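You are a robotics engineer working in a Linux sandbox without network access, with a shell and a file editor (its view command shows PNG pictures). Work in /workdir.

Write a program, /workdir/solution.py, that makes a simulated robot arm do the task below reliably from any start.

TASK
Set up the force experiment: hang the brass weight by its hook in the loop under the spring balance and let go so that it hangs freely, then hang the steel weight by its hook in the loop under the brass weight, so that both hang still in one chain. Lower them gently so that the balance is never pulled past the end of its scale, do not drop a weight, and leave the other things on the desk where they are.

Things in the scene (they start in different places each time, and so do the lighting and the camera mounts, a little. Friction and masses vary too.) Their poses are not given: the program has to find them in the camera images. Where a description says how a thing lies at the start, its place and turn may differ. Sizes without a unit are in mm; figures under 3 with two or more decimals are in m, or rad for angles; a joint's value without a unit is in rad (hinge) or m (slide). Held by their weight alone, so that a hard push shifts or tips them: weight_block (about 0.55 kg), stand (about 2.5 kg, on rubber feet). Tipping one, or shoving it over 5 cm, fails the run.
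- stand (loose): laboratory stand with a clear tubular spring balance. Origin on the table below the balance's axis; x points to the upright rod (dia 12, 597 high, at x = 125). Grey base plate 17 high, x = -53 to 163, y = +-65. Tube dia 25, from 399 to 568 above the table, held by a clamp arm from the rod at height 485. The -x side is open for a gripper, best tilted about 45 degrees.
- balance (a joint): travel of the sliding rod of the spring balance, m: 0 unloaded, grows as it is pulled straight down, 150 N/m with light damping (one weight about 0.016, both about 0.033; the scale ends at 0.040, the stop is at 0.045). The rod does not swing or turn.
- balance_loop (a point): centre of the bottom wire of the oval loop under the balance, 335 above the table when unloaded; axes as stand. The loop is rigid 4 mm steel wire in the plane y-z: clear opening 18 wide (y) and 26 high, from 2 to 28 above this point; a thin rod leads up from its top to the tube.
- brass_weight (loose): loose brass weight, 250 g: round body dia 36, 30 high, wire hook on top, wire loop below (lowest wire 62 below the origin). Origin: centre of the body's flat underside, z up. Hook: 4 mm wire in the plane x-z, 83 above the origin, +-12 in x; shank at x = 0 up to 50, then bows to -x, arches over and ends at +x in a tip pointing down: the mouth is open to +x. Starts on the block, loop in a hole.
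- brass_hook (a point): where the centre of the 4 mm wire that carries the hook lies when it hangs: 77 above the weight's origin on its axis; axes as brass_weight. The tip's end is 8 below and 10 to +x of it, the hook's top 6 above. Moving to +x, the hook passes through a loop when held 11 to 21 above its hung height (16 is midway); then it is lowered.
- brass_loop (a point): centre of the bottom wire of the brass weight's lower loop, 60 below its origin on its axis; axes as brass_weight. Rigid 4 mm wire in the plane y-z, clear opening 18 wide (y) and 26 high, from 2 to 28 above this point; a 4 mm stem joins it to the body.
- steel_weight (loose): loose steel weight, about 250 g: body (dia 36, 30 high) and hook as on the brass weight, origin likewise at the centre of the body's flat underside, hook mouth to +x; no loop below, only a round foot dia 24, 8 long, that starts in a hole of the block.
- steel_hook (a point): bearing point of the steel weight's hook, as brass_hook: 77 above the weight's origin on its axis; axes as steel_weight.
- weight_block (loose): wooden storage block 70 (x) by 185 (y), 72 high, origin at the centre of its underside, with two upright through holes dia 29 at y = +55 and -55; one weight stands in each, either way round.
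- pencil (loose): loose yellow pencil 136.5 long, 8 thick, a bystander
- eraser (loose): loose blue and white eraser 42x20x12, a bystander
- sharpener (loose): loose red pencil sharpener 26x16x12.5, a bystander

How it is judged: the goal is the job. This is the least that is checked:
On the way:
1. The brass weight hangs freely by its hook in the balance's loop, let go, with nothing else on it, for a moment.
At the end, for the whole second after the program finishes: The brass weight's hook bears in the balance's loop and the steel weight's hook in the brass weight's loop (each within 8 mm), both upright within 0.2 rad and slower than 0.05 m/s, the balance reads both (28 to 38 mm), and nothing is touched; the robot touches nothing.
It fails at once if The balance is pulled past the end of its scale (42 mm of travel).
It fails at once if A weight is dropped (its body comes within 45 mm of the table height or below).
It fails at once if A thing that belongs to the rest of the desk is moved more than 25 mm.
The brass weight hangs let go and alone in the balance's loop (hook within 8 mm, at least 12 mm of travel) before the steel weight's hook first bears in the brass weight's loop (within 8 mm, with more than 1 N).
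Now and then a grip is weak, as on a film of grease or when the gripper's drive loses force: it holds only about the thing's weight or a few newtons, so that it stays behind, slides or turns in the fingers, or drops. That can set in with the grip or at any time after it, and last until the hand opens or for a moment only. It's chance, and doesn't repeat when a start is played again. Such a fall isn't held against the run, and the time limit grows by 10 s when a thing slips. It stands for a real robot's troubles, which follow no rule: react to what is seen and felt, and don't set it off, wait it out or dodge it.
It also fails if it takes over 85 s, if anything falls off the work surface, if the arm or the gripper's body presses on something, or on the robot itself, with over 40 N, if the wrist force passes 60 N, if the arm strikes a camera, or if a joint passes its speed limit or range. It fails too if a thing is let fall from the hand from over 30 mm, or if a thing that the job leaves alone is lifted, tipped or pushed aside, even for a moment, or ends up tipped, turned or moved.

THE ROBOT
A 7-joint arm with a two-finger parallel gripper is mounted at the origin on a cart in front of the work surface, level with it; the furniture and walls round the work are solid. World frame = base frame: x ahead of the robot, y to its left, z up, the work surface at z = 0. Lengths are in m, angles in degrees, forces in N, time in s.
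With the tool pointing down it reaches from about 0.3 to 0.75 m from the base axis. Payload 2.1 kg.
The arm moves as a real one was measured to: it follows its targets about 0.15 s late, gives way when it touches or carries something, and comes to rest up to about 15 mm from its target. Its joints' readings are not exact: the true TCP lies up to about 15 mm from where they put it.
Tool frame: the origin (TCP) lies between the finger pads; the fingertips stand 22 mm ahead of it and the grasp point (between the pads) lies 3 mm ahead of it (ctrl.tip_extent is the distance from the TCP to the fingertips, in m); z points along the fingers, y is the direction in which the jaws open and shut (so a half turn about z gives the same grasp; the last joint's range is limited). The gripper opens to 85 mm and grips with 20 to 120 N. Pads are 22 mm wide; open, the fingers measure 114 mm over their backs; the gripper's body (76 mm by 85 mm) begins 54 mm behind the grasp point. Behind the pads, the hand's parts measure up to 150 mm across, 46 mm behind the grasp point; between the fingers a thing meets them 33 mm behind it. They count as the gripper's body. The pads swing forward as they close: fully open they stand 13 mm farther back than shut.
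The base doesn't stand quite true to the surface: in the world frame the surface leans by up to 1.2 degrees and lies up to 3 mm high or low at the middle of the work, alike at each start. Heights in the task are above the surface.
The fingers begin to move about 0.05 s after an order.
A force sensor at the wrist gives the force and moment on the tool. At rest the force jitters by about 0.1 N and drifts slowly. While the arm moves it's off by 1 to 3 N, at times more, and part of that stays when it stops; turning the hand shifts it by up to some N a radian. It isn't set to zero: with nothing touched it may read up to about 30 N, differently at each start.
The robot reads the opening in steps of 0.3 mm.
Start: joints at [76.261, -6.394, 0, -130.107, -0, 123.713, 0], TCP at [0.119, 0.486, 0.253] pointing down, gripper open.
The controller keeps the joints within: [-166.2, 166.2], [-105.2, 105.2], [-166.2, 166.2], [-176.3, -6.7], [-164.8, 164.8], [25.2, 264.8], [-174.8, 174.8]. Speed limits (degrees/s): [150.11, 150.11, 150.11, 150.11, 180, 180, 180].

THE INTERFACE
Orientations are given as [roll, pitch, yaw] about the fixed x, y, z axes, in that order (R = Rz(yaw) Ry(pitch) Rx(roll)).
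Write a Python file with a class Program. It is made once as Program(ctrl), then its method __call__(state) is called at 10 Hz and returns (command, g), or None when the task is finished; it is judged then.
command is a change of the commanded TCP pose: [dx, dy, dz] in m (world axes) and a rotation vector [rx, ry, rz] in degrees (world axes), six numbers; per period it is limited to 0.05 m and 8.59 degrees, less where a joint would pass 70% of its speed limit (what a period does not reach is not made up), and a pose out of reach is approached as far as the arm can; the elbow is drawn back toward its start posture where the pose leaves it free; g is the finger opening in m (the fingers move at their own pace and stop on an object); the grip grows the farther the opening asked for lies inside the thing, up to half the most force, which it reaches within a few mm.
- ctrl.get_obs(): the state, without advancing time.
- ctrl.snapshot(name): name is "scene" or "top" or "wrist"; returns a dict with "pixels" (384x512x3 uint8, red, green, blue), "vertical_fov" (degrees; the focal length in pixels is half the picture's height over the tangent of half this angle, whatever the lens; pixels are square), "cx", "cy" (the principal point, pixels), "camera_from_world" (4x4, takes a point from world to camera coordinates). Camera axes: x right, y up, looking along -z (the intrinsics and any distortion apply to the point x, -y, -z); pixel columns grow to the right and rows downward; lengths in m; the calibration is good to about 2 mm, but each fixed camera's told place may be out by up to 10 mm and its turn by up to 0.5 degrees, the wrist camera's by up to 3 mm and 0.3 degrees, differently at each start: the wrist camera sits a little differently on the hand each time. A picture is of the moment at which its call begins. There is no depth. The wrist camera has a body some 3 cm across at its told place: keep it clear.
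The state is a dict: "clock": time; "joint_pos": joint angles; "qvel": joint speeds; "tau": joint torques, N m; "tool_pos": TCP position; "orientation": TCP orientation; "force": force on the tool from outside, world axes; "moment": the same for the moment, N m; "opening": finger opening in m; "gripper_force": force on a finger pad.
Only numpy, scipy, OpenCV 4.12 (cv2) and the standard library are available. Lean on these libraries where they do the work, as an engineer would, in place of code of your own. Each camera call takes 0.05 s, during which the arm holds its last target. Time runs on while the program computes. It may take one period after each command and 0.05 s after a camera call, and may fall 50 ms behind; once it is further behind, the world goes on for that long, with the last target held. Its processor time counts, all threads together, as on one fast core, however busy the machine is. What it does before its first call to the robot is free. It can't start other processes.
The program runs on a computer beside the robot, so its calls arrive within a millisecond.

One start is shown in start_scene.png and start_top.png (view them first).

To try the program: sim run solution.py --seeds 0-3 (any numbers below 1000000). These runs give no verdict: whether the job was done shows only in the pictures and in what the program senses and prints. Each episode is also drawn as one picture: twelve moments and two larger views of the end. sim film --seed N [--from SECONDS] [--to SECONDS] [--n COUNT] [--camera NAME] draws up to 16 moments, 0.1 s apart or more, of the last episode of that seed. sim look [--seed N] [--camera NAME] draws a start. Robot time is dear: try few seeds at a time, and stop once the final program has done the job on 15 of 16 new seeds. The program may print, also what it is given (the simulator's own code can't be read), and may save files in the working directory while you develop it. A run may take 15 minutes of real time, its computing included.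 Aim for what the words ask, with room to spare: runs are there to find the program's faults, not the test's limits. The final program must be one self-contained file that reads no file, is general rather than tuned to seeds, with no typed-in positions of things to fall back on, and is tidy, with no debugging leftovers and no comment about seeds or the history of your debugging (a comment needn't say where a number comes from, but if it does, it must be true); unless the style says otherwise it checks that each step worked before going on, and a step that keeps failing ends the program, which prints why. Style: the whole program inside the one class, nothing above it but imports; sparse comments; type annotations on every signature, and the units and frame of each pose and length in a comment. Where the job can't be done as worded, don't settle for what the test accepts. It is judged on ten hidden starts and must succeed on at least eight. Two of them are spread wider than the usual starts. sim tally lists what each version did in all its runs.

```bash
cd /workdir; ls -la; sim --help; nproc; python3 --version
```

View /workdir/start_scene.png

View /workdir/start_top.png

```text
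total 680
drwxr-xr-x  3 agent agent   4096 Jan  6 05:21 .
drwxr-xr-x 23 root  root    4096 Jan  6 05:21 ..
drwxr-xr-x  2 agent agent   4096 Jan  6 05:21 pics
-rw-r--r--  1 agent agent 360600 Jan  1  1970 start_scene.png
-rw-r--r--  1 agent agent 318398 Jan  1  1970 start_top.png
usage: sim [-h] {run,look,film,tally} ...

positional arguments:
  {run,look,film,tally}

options:
  -h, --help            show this help message and exit
4
Python 3.13.15
```

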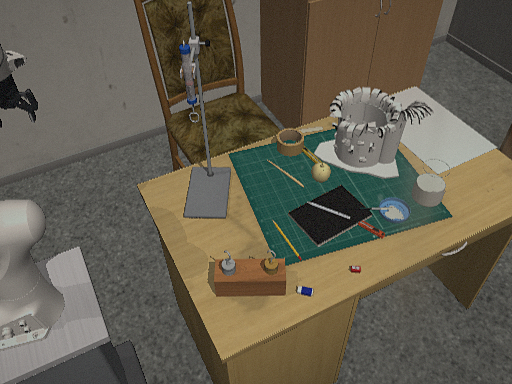

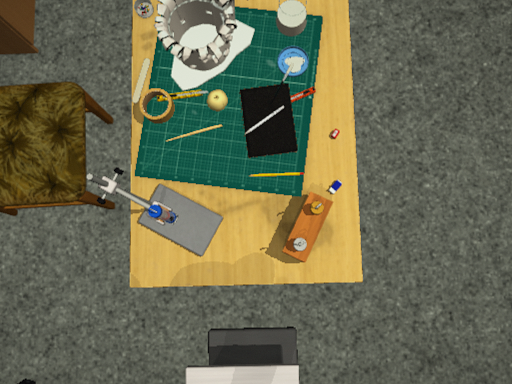

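```bash
cd /workdir; for c in run look film tally; do sim $c --help; done; ls pics; python3 -c "import numpy,scipy,cv2;print(numpy.__version__,scipy.__version__,cv2.__version__)"; pip list 2>/dev/null
```

```bash
cd /workdir; for s in 0 1 2 3; do sim look --seed $s; done; sim look --seed 0 --camera wrist; ls -la pics
```

```text
usage: sim run [-h] [--seeds SEEDS] [--film] program

positional arguments:
  program

options:
  -h, --help     show this help message and exit
  --seeds SEEDS
  --film
usage: sim look [-h] [--seed SEED] [--camera CAMERA]

options:
  -h, --help       show this help message and exit
  --seed SEED
  --camera CAMERA
usage: sim film [-h] [--seed SEED] [--from START] [--to STOP] [--n N]
                [--camera CAMERA]

options:
  -h, --help       show this help message and exit
  --seed SEED
  --from START
  --to STOP
  --n N
  --camera CAMERA
usage: sim tally [-h] [program]

positional arguments:
  program

options:
  -h, --help  show this help message and exit
2.3.5 1.16.1 4.12.0
```

```text
picture: /workdir/pics/look_1.png
picture: /workdir/pics/look_2.png
picture: /workdir/pics/look_3.png
picture: /workdir/pics/look_4.png
picture: /workdir/pics/look_5.png
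total 1728
drwxr-xr-x 2 agent agent   4096 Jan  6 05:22 .
drwxr-xr-x 3 agent agent   4096 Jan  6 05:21 ..
-rw-r--r-- 1 agent agent 359638 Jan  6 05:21 look_1.png
-rw-r--r-- 1 agent agent 364684 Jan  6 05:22 look_2.png
-rw-r--r-- 1 agent agent 367025 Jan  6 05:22 look_3.png
-rw-r--r-- 1 agent agent 365746 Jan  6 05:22 look_4.png
-rw-r--r-- 1 agent agent 292848 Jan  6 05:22 look_5.png
```

```bash
cd /workdir; python3 -c "
import cv2,numpy as np
I=[cv2.imread(f'pics/look_{i}.png') for i in range(1,6)]
print([i.shape for i in I])
cv2.imwrite('m.png',np.vstack([np.hstack(I[:3]),np.hstack([I[3],I[4],I[4]*0])]))"
```

View /workdir/m.png

```text
[(384, 512, 3), (384, 512, 3), (384, 512, 3), (384, 512, 3), (384, 512, 3)]
```

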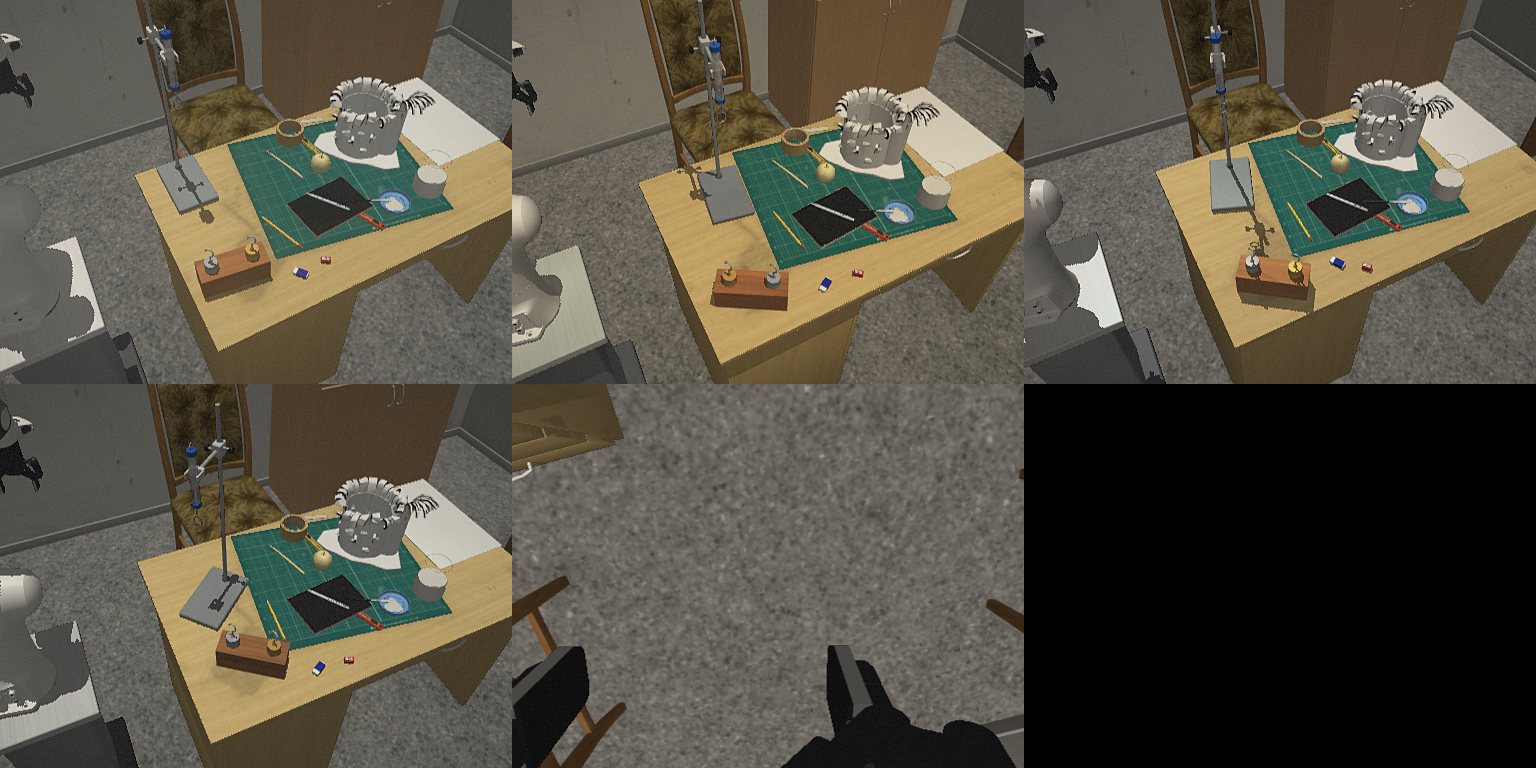

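```bash
cd /workdir; mkdir -p d; cat > probe.py <<'E'
import numpy as np, pickle, time, os
class Program:
    def __init__(s, ctrl):
        s.c=ctrl
        print([a for a in dir(ctrl) if not a.startswith('_')], ctrl.tip_extent)
    def __call__(s, st):
        d={n:s.c.snapshot(n) for n in ('scene','top','wrist')}
        d['st']=st
        k=len([f for f in os.listdir('/workdir/d') if f.startswith('p')])
        pickle.dump(d,open(f'/workdir/d/p{k}.pkl','wb'))
        if k==0:
            print(st)
            for n in ('scene','top','wrist'): print({a:b for a,b in d[n].items() if a!='pixels'})
        return None
E
time sim run probe.py --seeds 0; ls d
```

```text
seed 0: ran (1.45 s)
  peaks (forces smoothed over 0.04 s; joint_speed as a share of its limit): {'wrist_N': 0.04, 'joint_speed': 0.0}
  printed:
    ['PlanningError', 'get_obs', 'snapshot', 'tip_extent'] 0.022
    {'clock': 0.0, 'joint_pos': array([ 7.62605444e+01, -6.08082716e+00,  2.82539509e-04, -1.30067179e+02,
            5.94659283e-07,  1.23721378e+02,  2.67264653e-04]), 'qvel': array([-0.05974794, -0.01522758, -0.03970779, -0.04204483,  0.01848642,
            0.06332097,  0.0723152 ]), 'tau': array([  0.34327489, -28.14628019,   0.33463437,  23.53495763,
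             0.66334958,   2.55842329,  -0.0440873 ]), 'tool_pos': array([0.11872373, 0.48558103, 0.25090949]), 'orientation': array([179.99996933,   0.26497333,  76.26055766]), 'force': array([ 2.56910254,  4.83607064, -8.0939277 ]), 'moment': array([ 0.12447109, -0.16288418, -0.05971251]), 'gripper_force': 0.0, 'opening': 0.085428}
    {'vertical_fov': 43.70082706070641, 'cx': 255.5228703765101, 'cy': 191.20887641743002, 'camera_from_world': array([[ 0.88913396, -0.45748655, -0.01211829, -0.57913723],
           [ 0.34229693,  0.6472183 ,  0.68113236, -0.28517431],
           [-0.30376571, -0.60976597,  0.73206001, -1.24932685],
           [ 0.        ,  0.        ,  0.        ,  1.        ]])}
    {'vertical_fov': 40.17468717717743, 'cx': 261.2133249883882, 'cy': 186.94036176335658, 'camera_from_world': array([[-2.47109427e-04, -9.99994104e-01,  3.42495852e-03,
            -6.72360435e-02],
           [ 9.88030776e-01,  2.84172474e-04,  1.54256618e-01,
            -6.59182859e-01],
           [-1.54256682e-01,  3.42208269e-03,  9.88024881e-01,
            -1.41755235e+00],
           [ 0.00000000e+00,  0.00000000e+00,  0.00000000e+00,
             1.00000000e+00]])}
    {'vertical_fov': 50.87166459092917, 'cx': 259.96094290418176, 'cy': 187.65733110779277, 'camera_from_world': array([[-9.71366395e-01,  2.37586461e-01,  2.60191094e-05,
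            -2.37532896e-02],
           [-2.28120200e-01, -9.32633204e-01, -2.79564807e-01,
             5.15019991e-01],
           [-6.63965467e-02, -2.71565794e-01,  9.60126824e-01,
            -2.37434749e-01],
           [ 0.00000000e+00,  0.00000000e+00,  0.00000000e+00,
             1.00000000e+00]])}
1 run
p0.pkl

real	0m3.552s
user	0m0.020s
sys	0m0.015s
```

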